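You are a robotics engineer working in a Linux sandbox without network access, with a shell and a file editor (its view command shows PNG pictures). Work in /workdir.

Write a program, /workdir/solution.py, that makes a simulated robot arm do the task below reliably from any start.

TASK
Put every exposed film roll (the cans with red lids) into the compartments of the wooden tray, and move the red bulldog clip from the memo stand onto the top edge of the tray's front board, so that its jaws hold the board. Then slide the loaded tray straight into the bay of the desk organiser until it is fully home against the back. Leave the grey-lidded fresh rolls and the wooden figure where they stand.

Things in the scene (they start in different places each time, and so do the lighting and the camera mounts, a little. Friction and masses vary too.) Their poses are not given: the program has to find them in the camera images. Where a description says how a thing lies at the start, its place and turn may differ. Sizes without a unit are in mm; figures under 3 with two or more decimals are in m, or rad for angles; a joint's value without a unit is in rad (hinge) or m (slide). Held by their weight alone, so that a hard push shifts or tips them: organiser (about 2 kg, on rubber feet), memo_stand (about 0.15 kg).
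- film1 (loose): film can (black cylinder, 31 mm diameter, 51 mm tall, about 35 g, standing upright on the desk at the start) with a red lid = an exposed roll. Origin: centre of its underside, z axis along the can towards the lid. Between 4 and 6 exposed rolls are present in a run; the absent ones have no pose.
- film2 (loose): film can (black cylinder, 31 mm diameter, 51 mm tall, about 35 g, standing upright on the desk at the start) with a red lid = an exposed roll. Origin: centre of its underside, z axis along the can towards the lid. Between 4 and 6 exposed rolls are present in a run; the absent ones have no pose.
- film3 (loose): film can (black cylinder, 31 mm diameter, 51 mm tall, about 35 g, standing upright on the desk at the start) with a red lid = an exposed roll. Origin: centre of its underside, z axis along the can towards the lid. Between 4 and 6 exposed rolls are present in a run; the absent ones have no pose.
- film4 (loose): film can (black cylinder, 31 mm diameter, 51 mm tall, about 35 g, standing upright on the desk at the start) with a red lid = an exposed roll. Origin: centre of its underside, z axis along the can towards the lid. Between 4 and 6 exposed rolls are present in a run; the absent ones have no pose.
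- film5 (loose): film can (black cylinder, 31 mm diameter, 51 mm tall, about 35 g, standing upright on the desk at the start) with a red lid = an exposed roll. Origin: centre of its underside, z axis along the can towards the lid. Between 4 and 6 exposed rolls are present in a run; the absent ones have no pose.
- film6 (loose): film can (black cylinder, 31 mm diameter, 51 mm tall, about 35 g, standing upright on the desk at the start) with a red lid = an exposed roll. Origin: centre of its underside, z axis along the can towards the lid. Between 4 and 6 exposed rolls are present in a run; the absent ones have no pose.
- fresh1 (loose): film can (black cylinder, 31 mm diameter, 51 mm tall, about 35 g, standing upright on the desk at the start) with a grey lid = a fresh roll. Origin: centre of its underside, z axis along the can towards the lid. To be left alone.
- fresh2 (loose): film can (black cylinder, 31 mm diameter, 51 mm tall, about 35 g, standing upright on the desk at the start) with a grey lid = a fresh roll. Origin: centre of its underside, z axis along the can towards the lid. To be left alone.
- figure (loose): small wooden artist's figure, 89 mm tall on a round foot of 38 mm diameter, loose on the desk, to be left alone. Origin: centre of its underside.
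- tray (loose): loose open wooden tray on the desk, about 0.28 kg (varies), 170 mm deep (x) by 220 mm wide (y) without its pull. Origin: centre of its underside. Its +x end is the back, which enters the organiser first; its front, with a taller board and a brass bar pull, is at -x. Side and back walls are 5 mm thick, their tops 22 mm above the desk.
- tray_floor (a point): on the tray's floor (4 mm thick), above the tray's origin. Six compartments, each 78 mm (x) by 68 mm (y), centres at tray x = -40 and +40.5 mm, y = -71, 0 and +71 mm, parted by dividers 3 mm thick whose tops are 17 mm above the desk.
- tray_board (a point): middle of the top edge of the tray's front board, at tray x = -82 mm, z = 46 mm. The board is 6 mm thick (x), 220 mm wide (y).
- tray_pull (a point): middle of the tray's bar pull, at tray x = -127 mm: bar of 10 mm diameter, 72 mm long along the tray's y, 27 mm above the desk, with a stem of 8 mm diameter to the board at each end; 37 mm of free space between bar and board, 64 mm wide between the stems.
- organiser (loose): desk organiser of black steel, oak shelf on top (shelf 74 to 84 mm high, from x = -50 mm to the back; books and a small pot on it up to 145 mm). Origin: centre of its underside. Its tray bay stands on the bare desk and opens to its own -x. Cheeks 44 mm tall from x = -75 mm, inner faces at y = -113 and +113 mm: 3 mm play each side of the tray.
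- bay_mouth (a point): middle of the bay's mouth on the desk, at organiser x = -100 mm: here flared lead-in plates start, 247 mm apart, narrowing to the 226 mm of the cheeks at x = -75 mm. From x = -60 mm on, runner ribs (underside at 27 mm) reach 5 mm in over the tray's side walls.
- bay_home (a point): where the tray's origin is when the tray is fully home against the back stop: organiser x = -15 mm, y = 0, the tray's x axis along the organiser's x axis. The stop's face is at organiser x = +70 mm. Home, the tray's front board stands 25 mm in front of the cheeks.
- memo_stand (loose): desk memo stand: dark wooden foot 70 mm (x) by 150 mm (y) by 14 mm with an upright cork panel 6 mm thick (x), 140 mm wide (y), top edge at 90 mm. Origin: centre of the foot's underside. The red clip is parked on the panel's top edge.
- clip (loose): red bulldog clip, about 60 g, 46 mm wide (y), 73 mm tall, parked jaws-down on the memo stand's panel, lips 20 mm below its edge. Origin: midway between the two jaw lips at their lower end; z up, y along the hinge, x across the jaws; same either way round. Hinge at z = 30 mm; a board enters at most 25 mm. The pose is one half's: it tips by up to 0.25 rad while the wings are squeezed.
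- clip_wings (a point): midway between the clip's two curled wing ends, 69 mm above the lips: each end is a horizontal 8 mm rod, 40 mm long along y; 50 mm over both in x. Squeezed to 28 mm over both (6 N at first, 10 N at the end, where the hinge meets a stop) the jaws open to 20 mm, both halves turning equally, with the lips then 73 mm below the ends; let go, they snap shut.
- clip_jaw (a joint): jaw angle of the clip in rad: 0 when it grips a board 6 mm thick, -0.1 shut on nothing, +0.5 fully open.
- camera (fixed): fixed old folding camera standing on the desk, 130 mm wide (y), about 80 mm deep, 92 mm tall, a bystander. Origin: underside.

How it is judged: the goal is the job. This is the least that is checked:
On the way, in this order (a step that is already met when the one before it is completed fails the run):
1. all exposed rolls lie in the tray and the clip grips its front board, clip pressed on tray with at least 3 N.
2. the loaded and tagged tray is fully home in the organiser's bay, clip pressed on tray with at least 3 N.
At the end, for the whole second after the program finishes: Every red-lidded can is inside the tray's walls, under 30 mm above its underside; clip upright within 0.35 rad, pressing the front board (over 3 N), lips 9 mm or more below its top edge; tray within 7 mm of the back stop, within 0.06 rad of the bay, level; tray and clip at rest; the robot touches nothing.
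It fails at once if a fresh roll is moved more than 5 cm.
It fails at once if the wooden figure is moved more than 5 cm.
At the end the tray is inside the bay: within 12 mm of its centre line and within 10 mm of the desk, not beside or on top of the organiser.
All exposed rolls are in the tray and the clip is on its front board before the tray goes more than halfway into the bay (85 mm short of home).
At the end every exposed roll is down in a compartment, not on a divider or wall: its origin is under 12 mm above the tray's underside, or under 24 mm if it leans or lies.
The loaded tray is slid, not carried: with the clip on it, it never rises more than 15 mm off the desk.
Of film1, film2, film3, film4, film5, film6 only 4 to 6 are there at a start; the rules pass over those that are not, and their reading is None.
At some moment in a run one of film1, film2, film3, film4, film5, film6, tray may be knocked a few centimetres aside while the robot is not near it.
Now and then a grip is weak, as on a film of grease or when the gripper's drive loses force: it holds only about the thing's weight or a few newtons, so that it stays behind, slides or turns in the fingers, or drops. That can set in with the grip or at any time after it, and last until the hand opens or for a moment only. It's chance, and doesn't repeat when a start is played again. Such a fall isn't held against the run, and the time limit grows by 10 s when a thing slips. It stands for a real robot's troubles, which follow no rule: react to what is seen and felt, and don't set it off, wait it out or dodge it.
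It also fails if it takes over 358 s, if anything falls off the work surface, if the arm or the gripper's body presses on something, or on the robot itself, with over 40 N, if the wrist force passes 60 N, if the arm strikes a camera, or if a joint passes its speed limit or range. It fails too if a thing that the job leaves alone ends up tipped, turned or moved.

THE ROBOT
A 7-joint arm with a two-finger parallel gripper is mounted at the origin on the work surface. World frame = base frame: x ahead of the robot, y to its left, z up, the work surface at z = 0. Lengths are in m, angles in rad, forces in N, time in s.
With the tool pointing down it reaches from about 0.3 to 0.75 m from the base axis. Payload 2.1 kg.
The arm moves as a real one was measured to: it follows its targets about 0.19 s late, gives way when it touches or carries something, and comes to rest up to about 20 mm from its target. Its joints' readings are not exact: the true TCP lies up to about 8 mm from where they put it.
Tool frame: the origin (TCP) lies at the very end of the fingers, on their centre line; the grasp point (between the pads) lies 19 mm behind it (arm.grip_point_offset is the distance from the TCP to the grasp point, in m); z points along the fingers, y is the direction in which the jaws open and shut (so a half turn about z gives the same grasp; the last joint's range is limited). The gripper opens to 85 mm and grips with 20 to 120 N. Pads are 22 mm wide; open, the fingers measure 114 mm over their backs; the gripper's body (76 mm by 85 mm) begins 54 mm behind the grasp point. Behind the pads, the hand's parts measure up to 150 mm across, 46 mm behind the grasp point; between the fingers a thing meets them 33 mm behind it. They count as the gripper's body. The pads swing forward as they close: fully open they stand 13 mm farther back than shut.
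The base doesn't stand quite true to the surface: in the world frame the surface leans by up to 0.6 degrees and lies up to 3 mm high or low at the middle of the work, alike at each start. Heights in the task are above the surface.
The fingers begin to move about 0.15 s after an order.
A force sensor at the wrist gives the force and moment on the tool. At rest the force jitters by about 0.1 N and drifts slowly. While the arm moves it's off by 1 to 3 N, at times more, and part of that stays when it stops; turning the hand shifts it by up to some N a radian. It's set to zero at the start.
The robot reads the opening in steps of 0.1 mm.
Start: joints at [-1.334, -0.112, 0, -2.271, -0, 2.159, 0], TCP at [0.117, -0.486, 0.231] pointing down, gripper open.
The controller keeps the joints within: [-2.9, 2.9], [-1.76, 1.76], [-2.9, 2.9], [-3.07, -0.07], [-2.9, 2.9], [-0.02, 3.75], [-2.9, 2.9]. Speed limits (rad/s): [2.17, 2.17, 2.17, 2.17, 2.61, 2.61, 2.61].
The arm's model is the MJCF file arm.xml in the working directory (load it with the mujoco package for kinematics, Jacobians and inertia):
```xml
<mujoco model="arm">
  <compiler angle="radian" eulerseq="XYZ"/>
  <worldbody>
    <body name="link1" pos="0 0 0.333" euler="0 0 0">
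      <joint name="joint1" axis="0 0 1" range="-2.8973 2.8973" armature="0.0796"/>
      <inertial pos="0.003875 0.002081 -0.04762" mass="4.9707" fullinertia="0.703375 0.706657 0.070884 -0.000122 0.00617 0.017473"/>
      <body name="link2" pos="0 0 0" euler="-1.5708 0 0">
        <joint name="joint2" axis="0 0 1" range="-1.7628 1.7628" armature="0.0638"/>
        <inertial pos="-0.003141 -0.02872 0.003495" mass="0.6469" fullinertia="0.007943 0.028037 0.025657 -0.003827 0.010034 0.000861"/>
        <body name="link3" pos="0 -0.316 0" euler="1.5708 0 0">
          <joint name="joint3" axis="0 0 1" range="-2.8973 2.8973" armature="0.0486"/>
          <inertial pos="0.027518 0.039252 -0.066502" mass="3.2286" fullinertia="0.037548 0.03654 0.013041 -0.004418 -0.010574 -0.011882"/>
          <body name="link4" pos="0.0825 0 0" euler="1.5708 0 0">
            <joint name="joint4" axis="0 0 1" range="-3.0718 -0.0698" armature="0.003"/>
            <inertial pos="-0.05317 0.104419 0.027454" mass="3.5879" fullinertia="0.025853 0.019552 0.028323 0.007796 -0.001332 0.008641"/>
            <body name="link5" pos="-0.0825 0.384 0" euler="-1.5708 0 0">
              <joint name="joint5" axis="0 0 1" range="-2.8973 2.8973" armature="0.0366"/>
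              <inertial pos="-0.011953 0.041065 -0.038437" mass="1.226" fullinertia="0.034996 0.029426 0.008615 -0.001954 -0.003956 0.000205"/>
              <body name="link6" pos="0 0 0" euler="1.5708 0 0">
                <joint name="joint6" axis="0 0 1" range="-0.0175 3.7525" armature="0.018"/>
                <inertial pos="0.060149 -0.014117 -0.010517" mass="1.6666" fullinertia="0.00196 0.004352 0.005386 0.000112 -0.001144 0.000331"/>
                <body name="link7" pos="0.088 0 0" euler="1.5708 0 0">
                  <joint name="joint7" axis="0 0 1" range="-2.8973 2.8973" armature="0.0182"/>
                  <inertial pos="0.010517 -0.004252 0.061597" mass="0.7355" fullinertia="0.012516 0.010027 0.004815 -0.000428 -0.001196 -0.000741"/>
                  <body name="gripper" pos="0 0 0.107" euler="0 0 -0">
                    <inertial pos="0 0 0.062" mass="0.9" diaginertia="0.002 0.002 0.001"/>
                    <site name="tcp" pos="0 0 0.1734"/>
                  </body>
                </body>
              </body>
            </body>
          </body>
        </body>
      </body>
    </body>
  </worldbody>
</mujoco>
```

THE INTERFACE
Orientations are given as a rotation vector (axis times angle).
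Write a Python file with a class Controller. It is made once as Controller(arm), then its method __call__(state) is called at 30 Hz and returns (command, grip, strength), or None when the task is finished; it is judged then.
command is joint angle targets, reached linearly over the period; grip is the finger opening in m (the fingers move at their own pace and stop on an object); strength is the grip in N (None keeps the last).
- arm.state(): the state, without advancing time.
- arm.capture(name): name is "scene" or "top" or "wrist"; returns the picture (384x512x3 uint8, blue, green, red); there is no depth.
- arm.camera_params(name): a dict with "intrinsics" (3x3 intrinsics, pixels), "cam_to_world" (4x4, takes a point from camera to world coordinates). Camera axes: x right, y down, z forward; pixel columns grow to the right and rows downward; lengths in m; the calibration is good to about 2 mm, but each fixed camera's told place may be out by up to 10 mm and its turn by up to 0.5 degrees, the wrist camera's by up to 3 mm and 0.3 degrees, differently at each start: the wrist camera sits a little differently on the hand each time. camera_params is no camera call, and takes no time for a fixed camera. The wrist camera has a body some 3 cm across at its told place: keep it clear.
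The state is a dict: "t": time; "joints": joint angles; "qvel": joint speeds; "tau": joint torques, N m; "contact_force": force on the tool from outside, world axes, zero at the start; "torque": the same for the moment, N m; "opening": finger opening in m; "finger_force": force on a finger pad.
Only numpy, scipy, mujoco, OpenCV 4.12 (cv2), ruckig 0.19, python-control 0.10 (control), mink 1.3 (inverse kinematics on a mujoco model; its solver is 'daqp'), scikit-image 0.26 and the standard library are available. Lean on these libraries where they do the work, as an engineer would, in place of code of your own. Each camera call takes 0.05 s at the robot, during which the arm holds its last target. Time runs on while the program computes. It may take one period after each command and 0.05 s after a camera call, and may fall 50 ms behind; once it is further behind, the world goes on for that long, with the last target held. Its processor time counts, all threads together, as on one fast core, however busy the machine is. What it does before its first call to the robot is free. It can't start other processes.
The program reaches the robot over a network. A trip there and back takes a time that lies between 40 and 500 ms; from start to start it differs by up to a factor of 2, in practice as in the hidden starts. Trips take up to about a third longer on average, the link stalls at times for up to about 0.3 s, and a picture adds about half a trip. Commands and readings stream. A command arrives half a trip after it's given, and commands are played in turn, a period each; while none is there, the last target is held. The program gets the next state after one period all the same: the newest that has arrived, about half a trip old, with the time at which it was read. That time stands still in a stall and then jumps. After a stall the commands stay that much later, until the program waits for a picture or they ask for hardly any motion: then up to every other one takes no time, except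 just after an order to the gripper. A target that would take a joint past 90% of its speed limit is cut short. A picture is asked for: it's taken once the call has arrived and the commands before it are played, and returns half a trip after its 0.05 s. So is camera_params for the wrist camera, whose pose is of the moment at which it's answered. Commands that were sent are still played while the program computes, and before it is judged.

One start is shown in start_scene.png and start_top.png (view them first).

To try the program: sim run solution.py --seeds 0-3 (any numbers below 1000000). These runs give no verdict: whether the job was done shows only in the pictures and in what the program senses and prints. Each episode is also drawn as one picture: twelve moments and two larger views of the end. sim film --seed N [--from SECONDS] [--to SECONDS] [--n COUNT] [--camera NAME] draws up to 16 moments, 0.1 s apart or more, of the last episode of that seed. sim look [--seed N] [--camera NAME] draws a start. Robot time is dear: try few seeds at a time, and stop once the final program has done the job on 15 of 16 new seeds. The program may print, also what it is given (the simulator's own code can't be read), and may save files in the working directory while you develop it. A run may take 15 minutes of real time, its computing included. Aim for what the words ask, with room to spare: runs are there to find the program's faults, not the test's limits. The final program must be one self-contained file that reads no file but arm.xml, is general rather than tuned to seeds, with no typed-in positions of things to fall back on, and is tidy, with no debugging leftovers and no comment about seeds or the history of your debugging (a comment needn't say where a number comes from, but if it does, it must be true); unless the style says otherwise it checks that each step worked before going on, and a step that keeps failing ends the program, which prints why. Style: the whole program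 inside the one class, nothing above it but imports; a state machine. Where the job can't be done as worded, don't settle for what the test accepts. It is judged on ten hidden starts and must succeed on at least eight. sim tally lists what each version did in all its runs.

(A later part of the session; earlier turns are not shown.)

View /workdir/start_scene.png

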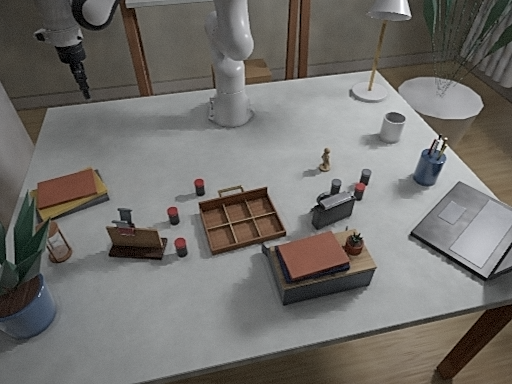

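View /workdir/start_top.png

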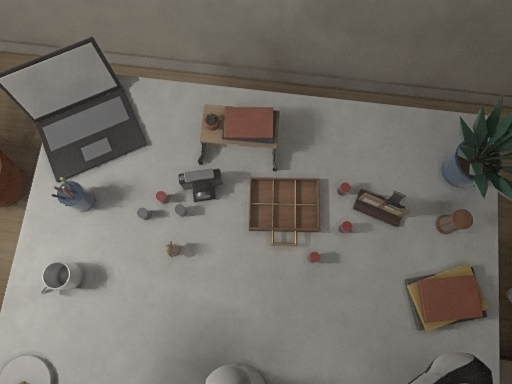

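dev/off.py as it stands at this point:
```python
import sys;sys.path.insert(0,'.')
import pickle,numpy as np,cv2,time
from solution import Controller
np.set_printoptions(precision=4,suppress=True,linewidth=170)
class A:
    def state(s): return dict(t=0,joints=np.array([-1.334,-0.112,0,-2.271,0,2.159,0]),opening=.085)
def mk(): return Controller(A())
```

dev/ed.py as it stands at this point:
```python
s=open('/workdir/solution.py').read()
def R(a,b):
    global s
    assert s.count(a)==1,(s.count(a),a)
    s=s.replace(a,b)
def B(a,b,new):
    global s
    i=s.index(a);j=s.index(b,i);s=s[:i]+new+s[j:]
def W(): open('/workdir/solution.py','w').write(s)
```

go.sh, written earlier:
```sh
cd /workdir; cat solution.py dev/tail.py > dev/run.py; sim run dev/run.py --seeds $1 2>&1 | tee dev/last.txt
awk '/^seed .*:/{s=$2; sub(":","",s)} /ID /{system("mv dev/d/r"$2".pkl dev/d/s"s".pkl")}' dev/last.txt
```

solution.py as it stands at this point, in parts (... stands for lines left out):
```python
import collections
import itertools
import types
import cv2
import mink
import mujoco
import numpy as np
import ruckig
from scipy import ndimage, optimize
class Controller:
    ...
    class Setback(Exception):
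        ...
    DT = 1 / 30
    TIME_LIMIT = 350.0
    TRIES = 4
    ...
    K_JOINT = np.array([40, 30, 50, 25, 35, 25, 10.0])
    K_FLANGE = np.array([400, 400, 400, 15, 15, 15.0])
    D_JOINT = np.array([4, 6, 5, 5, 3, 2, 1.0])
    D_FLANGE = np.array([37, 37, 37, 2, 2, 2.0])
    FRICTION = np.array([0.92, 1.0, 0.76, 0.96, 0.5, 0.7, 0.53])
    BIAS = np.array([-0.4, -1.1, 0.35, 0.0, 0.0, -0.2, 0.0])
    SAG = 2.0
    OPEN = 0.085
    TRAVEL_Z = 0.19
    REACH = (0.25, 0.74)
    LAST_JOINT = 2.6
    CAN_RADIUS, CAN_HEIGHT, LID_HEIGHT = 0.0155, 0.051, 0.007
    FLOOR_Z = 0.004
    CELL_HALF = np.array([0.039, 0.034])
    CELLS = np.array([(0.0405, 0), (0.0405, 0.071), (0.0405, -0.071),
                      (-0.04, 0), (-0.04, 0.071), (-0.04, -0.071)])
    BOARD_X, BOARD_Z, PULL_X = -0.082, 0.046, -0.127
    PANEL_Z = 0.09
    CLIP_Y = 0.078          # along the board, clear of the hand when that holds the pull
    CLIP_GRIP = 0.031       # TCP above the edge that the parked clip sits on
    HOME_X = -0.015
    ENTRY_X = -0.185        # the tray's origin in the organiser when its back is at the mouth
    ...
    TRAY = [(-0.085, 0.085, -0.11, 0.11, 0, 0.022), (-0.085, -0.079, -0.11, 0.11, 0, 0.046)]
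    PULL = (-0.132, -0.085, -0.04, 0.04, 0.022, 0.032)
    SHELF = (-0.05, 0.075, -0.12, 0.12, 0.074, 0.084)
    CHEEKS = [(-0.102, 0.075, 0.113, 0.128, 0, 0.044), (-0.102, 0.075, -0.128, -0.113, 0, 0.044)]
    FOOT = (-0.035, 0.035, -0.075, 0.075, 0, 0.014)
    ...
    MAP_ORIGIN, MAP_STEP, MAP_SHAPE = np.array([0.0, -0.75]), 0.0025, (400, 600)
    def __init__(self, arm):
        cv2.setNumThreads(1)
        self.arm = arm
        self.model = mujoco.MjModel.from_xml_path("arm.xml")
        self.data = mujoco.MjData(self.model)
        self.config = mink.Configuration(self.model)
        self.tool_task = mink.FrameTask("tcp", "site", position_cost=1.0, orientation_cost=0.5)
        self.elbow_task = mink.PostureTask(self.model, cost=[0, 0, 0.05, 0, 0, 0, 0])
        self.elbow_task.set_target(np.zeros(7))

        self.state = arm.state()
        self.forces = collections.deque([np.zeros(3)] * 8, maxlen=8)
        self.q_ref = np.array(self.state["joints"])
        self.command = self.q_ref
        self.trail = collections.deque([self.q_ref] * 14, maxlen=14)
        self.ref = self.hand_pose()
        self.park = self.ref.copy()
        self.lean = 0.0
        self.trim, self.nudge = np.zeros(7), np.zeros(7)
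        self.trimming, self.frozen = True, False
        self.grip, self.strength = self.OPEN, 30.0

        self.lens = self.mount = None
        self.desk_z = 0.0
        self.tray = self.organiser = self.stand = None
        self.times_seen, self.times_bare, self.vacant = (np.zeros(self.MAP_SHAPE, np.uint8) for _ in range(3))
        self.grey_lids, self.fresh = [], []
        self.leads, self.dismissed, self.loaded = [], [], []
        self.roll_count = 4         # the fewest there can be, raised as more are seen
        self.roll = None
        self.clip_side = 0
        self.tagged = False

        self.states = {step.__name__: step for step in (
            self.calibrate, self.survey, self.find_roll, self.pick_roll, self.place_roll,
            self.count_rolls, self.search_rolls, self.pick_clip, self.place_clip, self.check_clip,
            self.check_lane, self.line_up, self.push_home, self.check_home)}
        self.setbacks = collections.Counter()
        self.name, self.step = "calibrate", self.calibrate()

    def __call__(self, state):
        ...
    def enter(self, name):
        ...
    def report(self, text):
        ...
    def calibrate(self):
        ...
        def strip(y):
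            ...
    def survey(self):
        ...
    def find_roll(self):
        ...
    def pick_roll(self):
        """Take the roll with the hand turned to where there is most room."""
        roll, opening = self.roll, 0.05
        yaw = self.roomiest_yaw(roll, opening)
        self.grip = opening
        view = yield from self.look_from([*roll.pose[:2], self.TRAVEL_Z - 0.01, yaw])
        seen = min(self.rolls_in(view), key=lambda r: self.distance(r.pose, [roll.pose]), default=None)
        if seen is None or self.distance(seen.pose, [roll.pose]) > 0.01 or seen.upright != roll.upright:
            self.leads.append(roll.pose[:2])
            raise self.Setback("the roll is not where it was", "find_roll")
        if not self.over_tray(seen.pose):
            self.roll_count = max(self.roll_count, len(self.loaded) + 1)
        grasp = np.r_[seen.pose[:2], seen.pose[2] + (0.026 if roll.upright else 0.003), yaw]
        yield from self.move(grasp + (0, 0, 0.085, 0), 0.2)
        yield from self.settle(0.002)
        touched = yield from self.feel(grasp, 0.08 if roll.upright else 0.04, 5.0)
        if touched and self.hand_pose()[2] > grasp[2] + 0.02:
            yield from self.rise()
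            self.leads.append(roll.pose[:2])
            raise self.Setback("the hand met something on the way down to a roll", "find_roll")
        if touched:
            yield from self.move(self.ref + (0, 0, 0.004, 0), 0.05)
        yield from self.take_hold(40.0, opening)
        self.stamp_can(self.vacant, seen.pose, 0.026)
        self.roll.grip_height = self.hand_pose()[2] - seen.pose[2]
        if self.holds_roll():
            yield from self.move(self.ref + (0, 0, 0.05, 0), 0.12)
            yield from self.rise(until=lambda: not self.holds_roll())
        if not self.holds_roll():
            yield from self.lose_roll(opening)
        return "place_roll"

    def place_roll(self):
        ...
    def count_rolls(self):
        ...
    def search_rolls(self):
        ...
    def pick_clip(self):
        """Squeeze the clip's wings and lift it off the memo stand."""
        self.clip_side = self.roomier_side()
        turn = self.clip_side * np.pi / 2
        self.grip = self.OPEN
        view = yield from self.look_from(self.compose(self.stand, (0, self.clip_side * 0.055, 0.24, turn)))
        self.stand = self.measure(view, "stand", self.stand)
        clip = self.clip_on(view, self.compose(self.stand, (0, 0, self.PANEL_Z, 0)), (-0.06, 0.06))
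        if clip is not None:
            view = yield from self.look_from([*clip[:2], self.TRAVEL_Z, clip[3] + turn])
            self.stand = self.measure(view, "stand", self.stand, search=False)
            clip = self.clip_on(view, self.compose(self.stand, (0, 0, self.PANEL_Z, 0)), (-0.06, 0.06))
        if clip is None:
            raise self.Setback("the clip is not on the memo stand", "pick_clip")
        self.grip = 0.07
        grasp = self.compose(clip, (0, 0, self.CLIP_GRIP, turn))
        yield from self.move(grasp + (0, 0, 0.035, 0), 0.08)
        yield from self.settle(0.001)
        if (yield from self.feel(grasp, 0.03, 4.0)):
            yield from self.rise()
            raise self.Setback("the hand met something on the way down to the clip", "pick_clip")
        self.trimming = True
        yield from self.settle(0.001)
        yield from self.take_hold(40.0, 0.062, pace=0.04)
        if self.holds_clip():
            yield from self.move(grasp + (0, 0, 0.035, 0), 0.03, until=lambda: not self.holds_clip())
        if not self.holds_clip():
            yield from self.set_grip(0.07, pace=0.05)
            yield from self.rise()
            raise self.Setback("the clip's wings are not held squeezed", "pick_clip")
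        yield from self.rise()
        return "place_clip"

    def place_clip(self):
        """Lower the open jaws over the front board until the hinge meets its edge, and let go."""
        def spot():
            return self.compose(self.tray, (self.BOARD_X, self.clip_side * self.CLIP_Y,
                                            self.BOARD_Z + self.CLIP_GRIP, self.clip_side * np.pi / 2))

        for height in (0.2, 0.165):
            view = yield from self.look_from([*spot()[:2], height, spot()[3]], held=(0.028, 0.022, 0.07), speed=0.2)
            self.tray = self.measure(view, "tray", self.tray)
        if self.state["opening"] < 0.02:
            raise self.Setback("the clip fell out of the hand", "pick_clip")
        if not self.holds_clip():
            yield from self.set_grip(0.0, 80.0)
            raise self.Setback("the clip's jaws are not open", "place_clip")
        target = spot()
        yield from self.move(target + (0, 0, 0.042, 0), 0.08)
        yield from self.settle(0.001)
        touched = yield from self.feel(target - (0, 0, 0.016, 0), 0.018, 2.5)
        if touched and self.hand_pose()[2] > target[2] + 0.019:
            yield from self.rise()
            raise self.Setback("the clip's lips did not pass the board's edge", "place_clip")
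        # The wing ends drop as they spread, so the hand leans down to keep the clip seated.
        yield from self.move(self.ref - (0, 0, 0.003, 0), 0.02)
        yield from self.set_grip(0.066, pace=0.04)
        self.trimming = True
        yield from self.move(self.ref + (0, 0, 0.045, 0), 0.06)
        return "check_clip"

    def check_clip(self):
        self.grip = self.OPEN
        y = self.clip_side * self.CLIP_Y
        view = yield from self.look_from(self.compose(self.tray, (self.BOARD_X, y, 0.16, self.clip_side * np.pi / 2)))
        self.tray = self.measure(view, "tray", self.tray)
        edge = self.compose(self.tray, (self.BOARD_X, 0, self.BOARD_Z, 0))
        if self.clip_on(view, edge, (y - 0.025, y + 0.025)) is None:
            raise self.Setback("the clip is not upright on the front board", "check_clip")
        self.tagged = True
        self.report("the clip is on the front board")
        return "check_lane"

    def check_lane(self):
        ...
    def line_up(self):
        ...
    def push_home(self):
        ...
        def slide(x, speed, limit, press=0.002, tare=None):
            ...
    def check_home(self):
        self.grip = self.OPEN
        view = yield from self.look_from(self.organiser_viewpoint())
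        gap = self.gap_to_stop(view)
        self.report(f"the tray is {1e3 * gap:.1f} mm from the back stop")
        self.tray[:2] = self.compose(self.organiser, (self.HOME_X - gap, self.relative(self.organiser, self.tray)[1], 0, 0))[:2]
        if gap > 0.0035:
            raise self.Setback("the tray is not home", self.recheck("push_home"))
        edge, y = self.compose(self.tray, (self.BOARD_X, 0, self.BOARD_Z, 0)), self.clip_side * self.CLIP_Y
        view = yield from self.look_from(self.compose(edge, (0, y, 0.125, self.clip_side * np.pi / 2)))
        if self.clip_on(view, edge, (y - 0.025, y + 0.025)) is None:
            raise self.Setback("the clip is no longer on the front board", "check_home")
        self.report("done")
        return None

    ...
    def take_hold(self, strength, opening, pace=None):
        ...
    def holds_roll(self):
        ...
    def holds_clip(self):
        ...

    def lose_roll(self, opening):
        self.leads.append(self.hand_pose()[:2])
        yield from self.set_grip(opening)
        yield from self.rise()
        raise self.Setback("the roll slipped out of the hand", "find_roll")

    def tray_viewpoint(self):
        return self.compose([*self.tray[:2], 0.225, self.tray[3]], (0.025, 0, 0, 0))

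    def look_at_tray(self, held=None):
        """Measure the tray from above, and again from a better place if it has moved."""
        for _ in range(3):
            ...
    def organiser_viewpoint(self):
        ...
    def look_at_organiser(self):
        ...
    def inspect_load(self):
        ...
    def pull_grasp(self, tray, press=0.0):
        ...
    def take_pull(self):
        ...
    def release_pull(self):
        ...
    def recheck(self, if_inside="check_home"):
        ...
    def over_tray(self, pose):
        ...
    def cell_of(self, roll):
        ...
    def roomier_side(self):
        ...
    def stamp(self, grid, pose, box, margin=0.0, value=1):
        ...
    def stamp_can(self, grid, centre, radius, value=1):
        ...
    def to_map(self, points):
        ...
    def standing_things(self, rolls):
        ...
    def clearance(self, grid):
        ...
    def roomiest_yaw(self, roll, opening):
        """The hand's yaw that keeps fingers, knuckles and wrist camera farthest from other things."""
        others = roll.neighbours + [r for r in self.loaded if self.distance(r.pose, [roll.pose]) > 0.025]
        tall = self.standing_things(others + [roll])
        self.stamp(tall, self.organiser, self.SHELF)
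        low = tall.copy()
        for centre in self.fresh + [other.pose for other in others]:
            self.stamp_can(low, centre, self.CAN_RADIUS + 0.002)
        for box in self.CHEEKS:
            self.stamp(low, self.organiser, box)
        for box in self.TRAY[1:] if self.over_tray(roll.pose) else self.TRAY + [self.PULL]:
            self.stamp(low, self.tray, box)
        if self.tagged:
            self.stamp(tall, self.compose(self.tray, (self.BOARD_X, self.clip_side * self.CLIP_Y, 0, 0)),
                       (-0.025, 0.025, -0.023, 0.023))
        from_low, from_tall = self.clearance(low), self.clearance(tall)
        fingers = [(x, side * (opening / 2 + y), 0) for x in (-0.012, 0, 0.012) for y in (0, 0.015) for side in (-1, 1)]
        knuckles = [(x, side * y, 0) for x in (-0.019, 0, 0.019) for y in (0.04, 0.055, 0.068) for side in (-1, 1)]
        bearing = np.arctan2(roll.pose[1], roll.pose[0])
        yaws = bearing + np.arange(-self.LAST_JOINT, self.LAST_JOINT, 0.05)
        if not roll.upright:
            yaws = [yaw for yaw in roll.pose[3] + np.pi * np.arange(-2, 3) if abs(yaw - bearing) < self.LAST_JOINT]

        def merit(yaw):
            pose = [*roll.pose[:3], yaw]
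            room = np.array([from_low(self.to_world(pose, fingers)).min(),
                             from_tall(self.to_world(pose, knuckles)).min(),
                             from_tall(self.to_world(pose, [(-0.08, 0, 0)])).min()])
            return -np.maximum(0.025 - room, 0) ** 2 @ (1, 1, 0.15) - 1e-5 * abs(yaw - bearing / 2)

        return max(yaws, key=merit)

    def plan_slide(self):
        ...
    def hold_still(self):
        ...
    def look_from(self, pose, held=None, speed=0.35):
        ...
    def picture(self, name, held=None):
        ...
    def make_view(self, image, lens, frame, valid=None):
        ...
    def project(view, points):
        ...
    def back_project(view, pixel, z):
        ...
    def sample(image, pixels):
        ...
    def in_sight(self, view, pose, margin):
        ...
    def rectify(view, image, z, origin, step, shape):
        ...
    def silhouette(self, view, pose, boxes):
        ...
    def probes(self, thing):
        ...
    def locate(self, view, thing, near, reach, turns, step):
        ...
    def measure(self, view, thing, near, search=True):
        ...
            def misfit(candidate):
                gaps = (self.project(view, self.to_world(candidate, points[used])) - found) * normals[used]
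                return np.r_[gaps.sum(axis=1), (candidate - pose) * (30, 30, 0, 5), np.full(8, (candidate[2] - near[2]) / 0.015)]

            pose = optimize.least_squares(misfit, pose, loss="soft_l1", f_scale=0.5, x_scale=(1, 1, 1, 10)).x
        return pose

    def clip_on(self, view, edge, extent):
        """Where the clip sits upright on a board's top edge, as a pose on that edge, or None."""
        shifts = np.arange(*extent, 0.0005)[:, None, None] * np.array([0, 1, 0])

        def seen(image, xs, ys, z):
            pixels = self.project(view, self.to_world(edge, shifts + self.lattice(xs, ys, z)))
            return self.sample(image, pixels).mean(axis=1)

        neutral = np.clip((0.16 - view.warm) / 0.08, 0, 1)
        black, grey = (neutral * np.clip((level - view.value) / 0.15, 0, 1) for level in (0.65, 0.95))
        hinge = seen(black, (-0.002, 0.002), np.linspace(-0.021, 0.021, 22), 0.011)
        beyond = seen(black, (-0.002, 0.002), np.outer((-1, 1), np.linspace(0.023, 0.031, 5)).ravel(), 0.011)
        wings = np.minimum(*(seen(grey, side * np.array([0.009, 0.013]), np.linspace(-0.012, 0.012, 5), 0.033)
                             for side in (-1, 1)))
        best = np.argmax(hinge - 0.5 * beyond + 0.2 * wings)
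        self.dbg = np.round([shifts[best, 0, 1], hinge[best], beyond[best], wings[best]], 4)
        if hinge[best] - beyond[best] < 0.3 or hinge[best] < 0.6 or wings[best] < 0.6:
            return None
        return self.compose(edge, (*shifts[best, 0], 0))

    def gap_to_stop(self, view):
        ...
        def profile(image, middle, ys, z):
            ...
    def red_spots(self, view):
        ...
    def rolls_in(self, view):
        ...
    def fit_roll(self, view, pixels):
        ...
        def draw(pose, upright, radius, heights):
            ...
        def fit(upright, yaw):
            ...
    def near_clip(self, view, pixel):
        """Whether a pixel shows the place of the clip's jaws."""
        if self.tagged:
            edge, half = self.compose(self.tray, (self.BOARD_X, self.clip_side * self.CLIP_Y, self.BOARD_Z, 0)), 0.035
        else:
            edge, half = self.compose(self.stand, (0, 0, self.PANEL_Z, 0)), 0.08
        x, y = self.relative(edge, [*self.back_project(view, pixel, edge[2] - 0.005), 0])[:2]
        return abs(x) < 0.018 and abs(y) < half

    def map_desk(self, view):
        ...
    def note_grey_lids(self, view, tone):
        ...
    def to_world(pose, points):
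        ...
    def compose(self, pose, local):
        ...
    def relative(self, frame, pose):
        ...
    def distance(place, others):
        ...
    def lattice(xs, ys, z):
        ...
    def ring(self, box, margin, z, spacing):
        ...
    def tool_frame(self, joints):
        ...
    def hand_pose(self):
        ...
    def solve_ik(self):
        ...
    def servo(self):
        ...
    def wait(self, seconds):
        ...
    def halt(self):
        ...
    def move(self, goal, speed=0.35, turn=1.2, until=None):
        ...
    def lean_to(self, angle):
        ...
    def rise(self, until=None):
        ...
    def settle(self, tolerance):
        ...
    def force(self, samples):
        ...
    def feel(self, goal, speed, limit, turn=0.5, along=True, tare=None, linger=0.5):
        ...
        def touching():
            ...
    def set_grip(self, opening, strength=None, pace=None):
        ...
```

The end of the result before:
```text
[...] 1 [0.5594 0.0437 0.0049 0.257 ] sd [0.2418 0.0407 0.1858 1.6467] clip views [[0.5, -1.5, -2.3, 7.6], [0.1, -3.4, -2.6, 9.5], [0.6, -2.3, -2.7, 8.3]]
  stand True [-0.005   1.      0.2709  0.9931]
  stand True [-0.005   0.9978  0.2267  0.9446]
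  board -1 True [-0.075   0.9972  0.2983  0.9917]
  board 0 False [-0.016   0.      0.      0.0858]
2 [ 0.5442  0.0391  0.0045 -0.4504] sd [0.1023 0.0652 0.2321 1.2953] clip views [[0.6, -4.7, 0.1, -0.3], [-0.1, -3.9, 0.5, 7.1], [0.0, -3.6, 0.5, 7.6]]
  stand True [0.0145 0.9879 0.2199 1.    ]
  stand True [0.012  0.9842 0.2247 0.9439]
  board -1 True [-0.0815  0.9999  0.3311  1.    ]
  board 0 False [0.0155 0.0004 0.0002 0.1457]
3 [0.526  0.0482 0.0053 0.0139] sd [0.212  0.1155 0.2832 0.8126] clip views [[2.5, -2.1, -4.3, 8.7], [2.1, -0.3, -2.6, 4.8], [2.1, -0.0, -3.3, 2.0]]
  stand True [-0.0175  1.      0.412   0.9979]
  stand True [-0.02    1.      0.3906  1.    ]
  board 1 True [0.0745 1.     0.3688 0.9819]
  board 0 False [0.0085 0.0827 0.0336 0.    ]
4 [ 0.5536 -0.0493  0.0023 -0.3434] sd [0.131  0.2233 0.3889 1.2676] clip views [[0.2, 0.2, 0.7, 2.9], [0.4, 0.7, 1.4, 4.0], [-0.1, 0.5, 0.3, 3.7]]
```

```bash
cd /workdir; cat > dev/t11.py <<'E'
from off import *
import solution
c=mk();V=lambda p:c.make_view(p['im'],p['lens'],p['frame'],p['valid'])
ls=solution.optimize.least_squares;F={}
def spy(f,*a,**k):
    F.update(zip(f.__code__.co_freevars,[x.cell_contents for x in f.__closure__]));return ls(f,*a,**k)
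solution.optimize.least_squares=spy
out=[]
for s,i in [(3,31),(1,31)]:
    p=pickle.load(open(f'dev/d/s{s}.pkl','rb'))['pics'][i];v=V(p);im=cv2.resize(p['im'],None,fx=4,fy=4,interpolation=cv2.INTER_CUBIC)
    T=c.measure(v,'tray',p['tray'])
    for u in F['found']: cv2.circle(im,np.int32((u+.5)*4).tolist(),2,(0,255,255),-1)
    for u in c.project(v,c.to_world(T,F['points'][F['used']])): cv2.circle(im,np.int32((u+.5)*4).tolist(),2,(0,255,0),-1)
    out.append(im[:1000,1000:2000])
cv2.imwrite('/tmp/m.png',np.hstack(out))
E
python dev/t11.py
```

View /tmp/m.png

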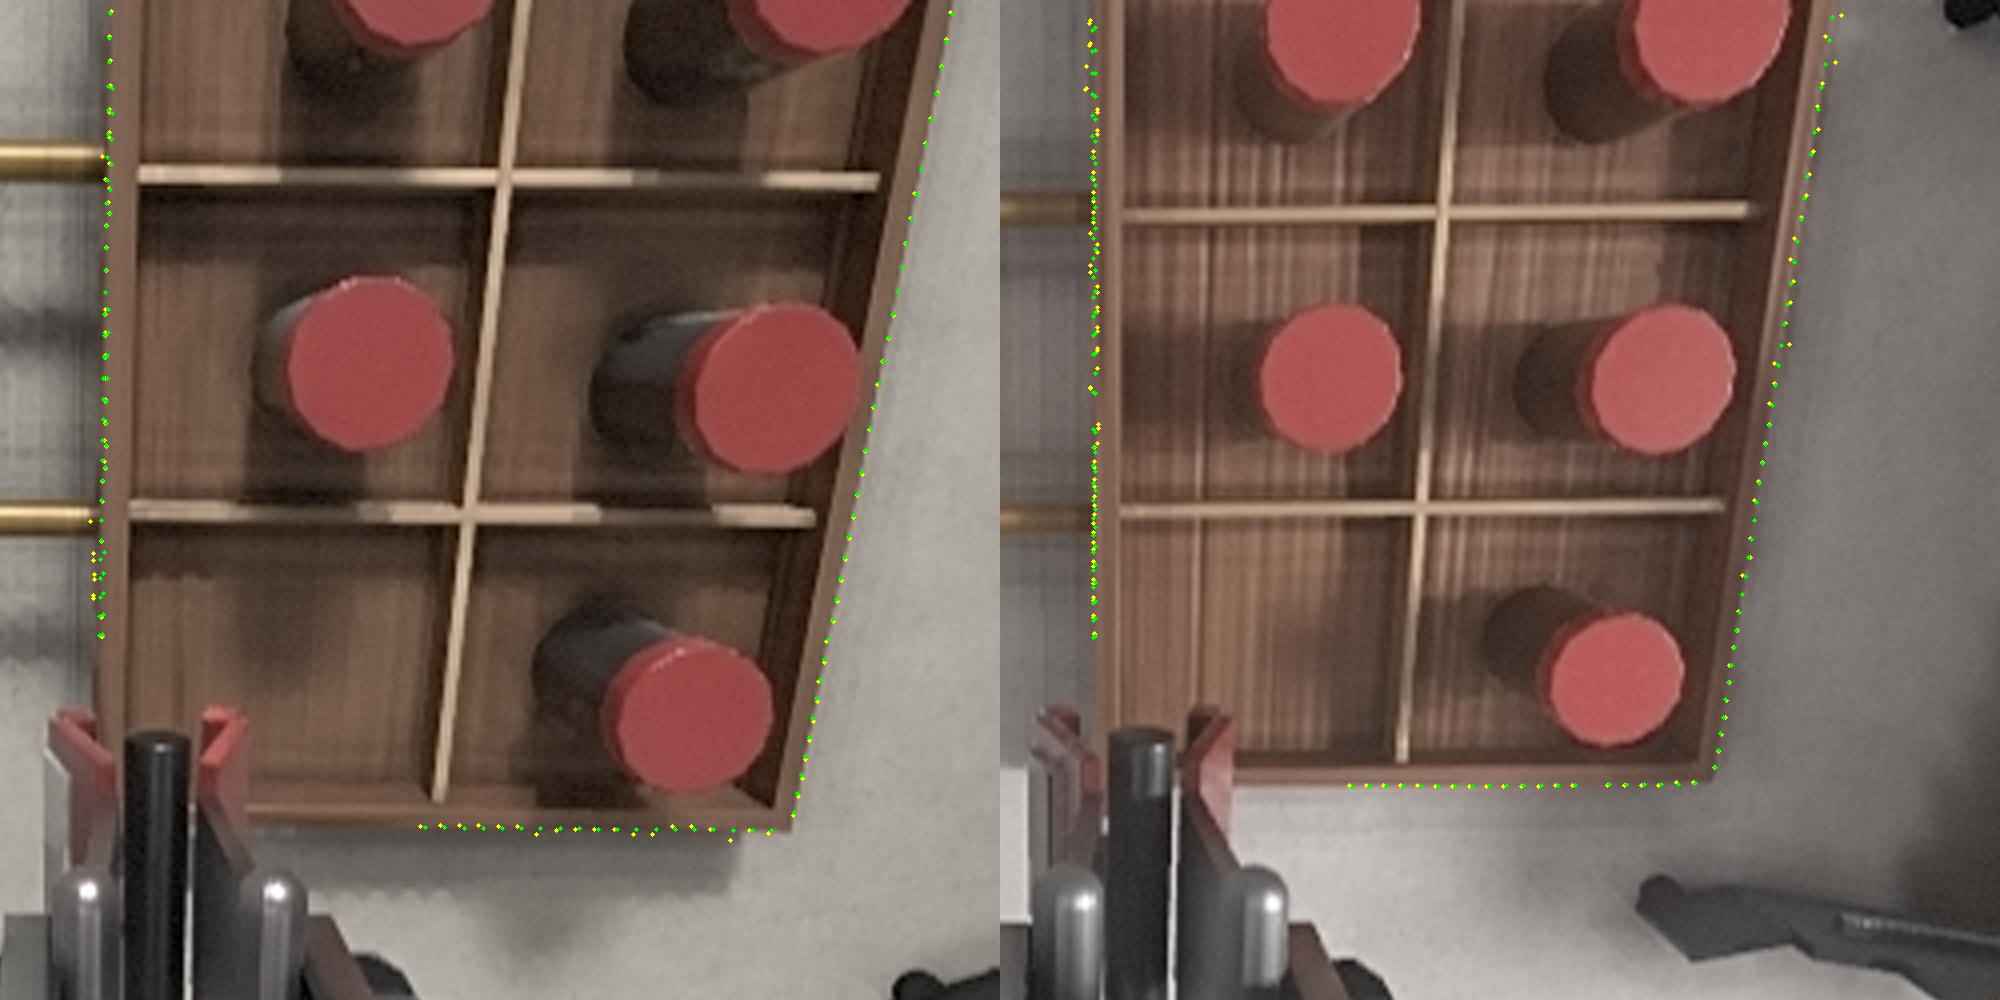

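```bash
cd /workdir; cat > /tmp/e.py <<'E'
import sys;sys.path.insert(0,'dev')
from ed import *
B("        def spot():","        if self.state[\"opening\"] < 0.02:",'''        for height in (0.2, 0.165):
            view = yield from self.look_from(self.board_viewpoint(height), held=(0.028, 0.022, 0.07), speed=0.2)
            self.tray = self.measure(view, "tray", self.tray)
''')
R("        target = spot()\n","        target = self.compose(self.clip_place(), (0, 0, self.CLIP_GRIP, self.clip_side * np.pi / 2))\n")
B('''        y = self.clip_side * self.CLIP_Y
        view''','''            raise self.Setback("the clip is not upright''','''        view = yield from self.look_from(self.board_viewpoint(0.165))
        self.tray = self.measure(view, "tray", self.tray)
        if self.clip_on(view, self.clip_place(), 0.02) is None:
''')
B("        edge, y = self.compose",'''            raise self.Setback("the clip is no longer''','''        view = yield from self.look_from(self.board_viewpoint(0.17))
        if self.clip_on(view, self.clip_place(), 0.02) is None:
''')
s_=None
import ed
ed.s=ed.s.replace("(-0.06, 0.06))","0.06)")
R("def clip_on(self, view, edge, extent):","def clip_on(self, view, edge, reach):")
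R("np.arange(*extent, 0.0005)","np.arange(-reach, reach, 0.0005)")
R("    def tray_viewpoint(self):",'''    def clip_place(self):
        return self.compose(self.tray, (self.BOARD_X, self.clip_side * self.CLIP_Y, self.BOARD_Z, 0))

    def board_viewpoint(self, height):
        """Over the clip's place, with the camera just behind the board so that its top edge is the outline."""
        behind = 0.006 - self.clip_side * self.mount[1, 3]
        return self.compose(self.clip_place(), (behind, 0, height - self.BOARD_Z, self.clip_side * np.pi / 2))

    def tray_viewpoint(self):''')
R('''            self.stamp(tall, self.compose(self.tray, (self.BOARD_X, self.clip_side * self.CLIP_Y, 0, 0)),
                       (-0.025, 0.025, -0.023, 0.023))''','''            self.stamp(tall, self.clip_place(), (-0.025, 0.025, -0.023, 0.023))''')
R("self.compose(self.tray, (self.BOARD_X, self.clip_side * self.CLIP_Y, self.BOARD_Z, 0)), 0.035","self.clip_place(), 0.035")
W()
E
python /tmp/e.py
cat > dev/drop.py <<'E'

_B2=Controller
class Controller(_B2):
    n=0;t0=None;until=-1;prev=None
    def __call__(s,st):
        r=super().__call__(st)
        if r is None: return r
        if s.name=='place_roll' and s.prev!='place_roll': s.n+=1;s.t0=st['t']
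        s.prev=s.name
        if s.name=='place_roll' and s.t0 and ((s.n==1 and st['t']>s.t0+.7) or (s.n==4 and st['t']>s.t0+3.2)):
            s.until=st['t']+.35;s.t0=None;print('DROP',st['t'])
        return (r[0],.04,r[2]) if st['t']<s.until else r
E
sed -i 's#cat solution.py dev/tail.py >#cat solution.py dev/tail.py $2 >#' dev/go.sh; sh dev/go.sh 5-8 dev/drop.py
```

```text
seed 5: ran (98.32 s, 1.36 s of it while the program computed)
  peaks (forces smoothed over 0.04 s; joint_speed as a share of its limit): {'wrist_N': 7.25, 'joint_speed': 0.6}
  printed:
    ID 22682970
       8.6 s  survey: 4 exposed rolls in sight
    DROP 19.9167
      21.3 s  place_roll: the roll slipped out of the hand
      44.4 s  place_roll: 2 in the tray
      68.4 s  place_roll: 3 in the tray
    DROP 83.1417
      84.3 s  place_roll: the roll slipped out of the hand
    Traceback (most recent call last):
      File "/workdir/dev/run.py", line 1165, in __call__
        try: r=super().__call__(st)
               ~~~~~~~~~~~~~~~~^^^^
      File "/workdir/dev/run.py", line 112, in __call__
        next(self.step)
        ~~~~^^^^^^^^^^^
      File "/workdir/dev/run.py", line 297, in pick_clip
        self.stand = self.measure(view, "stand", self.stand, search=False)
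                     ~~~~~~~~~~~~^^^^^^^^^^^^^^^^^^^^^^^^^^^^^^^^^^^^^^^^^
    TypeError: Controller.measure() got an unexpected keyword argument 'search'
seed 6: ran (171.34 s, 2.86 s of it while the program computed)
  peaks (forces smoothed over 0.04 s; joint_speed as a share of its limit): {'wrist_N': 23.44, 'joint_speed': 0.66}
  printed:
    ID 22682748
       8.9 s  survey: 6 exposed rolls in sight
    DROP 20.5333
      22.1 s  place_roll: the roll slipped out of the hand
      44.5 s  place_roll: 2 in the tray
      66.1 s  place_roll: 1 in the tray
    DROP 80.1583
      82.0 s  place_roll: the roll slipped out of the hand
     105.1 s  place_roll: the roll is not down in its compartment
     127.3 s  place_roll: the roll is not down in its compartment
     138.2 s  count_rolls: something red is still outside the compartments
     151.1 s  count_rolls: a roll is missing
     169.4 s  search_rolls: giving up: the missing roll is nowhere in sight
seed 7: ran (165.72 s, 2.73 s of it while the program computed)
  peaks (forces smoothed over 0.04 s; joint_speed as a share of its limit): {'wrist_N': 13.71, 'joint_speed': 0.68}
  printed:
    ID 22682748
       8.0 s  survey: 6 exposed rolls in sight
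    DROP 18.9333
      20.2 s  place_roll: the roll slipped out of the hand
      39.9 s  place_roll: the roll is not down in its compartment
      58.5 s  place_roll: 2 in the tray
    DROP 73.5583
      79.9 s  place_roll: the roll slipped out of the hand
     101.3 s  place_roll: 2 in the tray
     121.1 s  place_roll: the roll is not down in its compartment
     131.6 s  count_rolls: something red is still outside the compartments
     145.4 s  count_rolls: a roll is missing
     163.9 s  search_rolls: giving up: the missing roll is nowhere in sight
seed 8: ran (153.37 s, 2.05 s of it while the program computed)
  peaks (forces smoothed over 0.04 s; joint_speed as a share of its limit): {'wrist_N': 6.79, 'joint_speed': 0.64}
  printed:
    ID 22683020
       8.3 s  survey: 7 exposed rolls in sight
    DROP 21.9583
      23.1 s  place_roll: the roll slipped out of the hand
      47.5 s  place_roll: 1 in the tray
      68.8 s  place_roll: 2 in the tray
    DROP 82.7333
      89.0 s  place_roll: the roll slipped out of the hand
     113.2 s  place_roll: 4 in the tray
     135.6 s  place_roll: 5 in the tray
    Traceback (most recent call last):
      File "/workdir/dev/run.py", line 1165, in __call__
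        try: r=super().__call__(st)
               ~~~~~~~~~~~~~~~~^^^^
      File "/workdir/dev/run.py", line 112, in __call__
        next(self.step)
        ~~~~^^^^^^^^^^^
      File "/workdir/dev/run.py", line 297, in pick_clip
        self.stand = self.measure(view, "stand", self.stand, search=False)
                     ~~~~~~~~~~~~^^^^^^^^^^^^^^^^^^^^^^^^^^^^^^^^^^^^^^^^^
    TypeError: Controller.measure() got an unexpected keyword argument 'search'
seed 5 drawn, picture: /workdir/pics/film_14_5.png
seed 6 drawn, picture: /workdir/pics/film_14_6.png
seed 7 drawn, picture: /workdir/pics/film_14_7.png
seed 8 drawn, picture: /workdir/pics/film_14_8.png
4 run
mv: cannot stat 'dev/d/r22682748.pkl': No such file or directory
```

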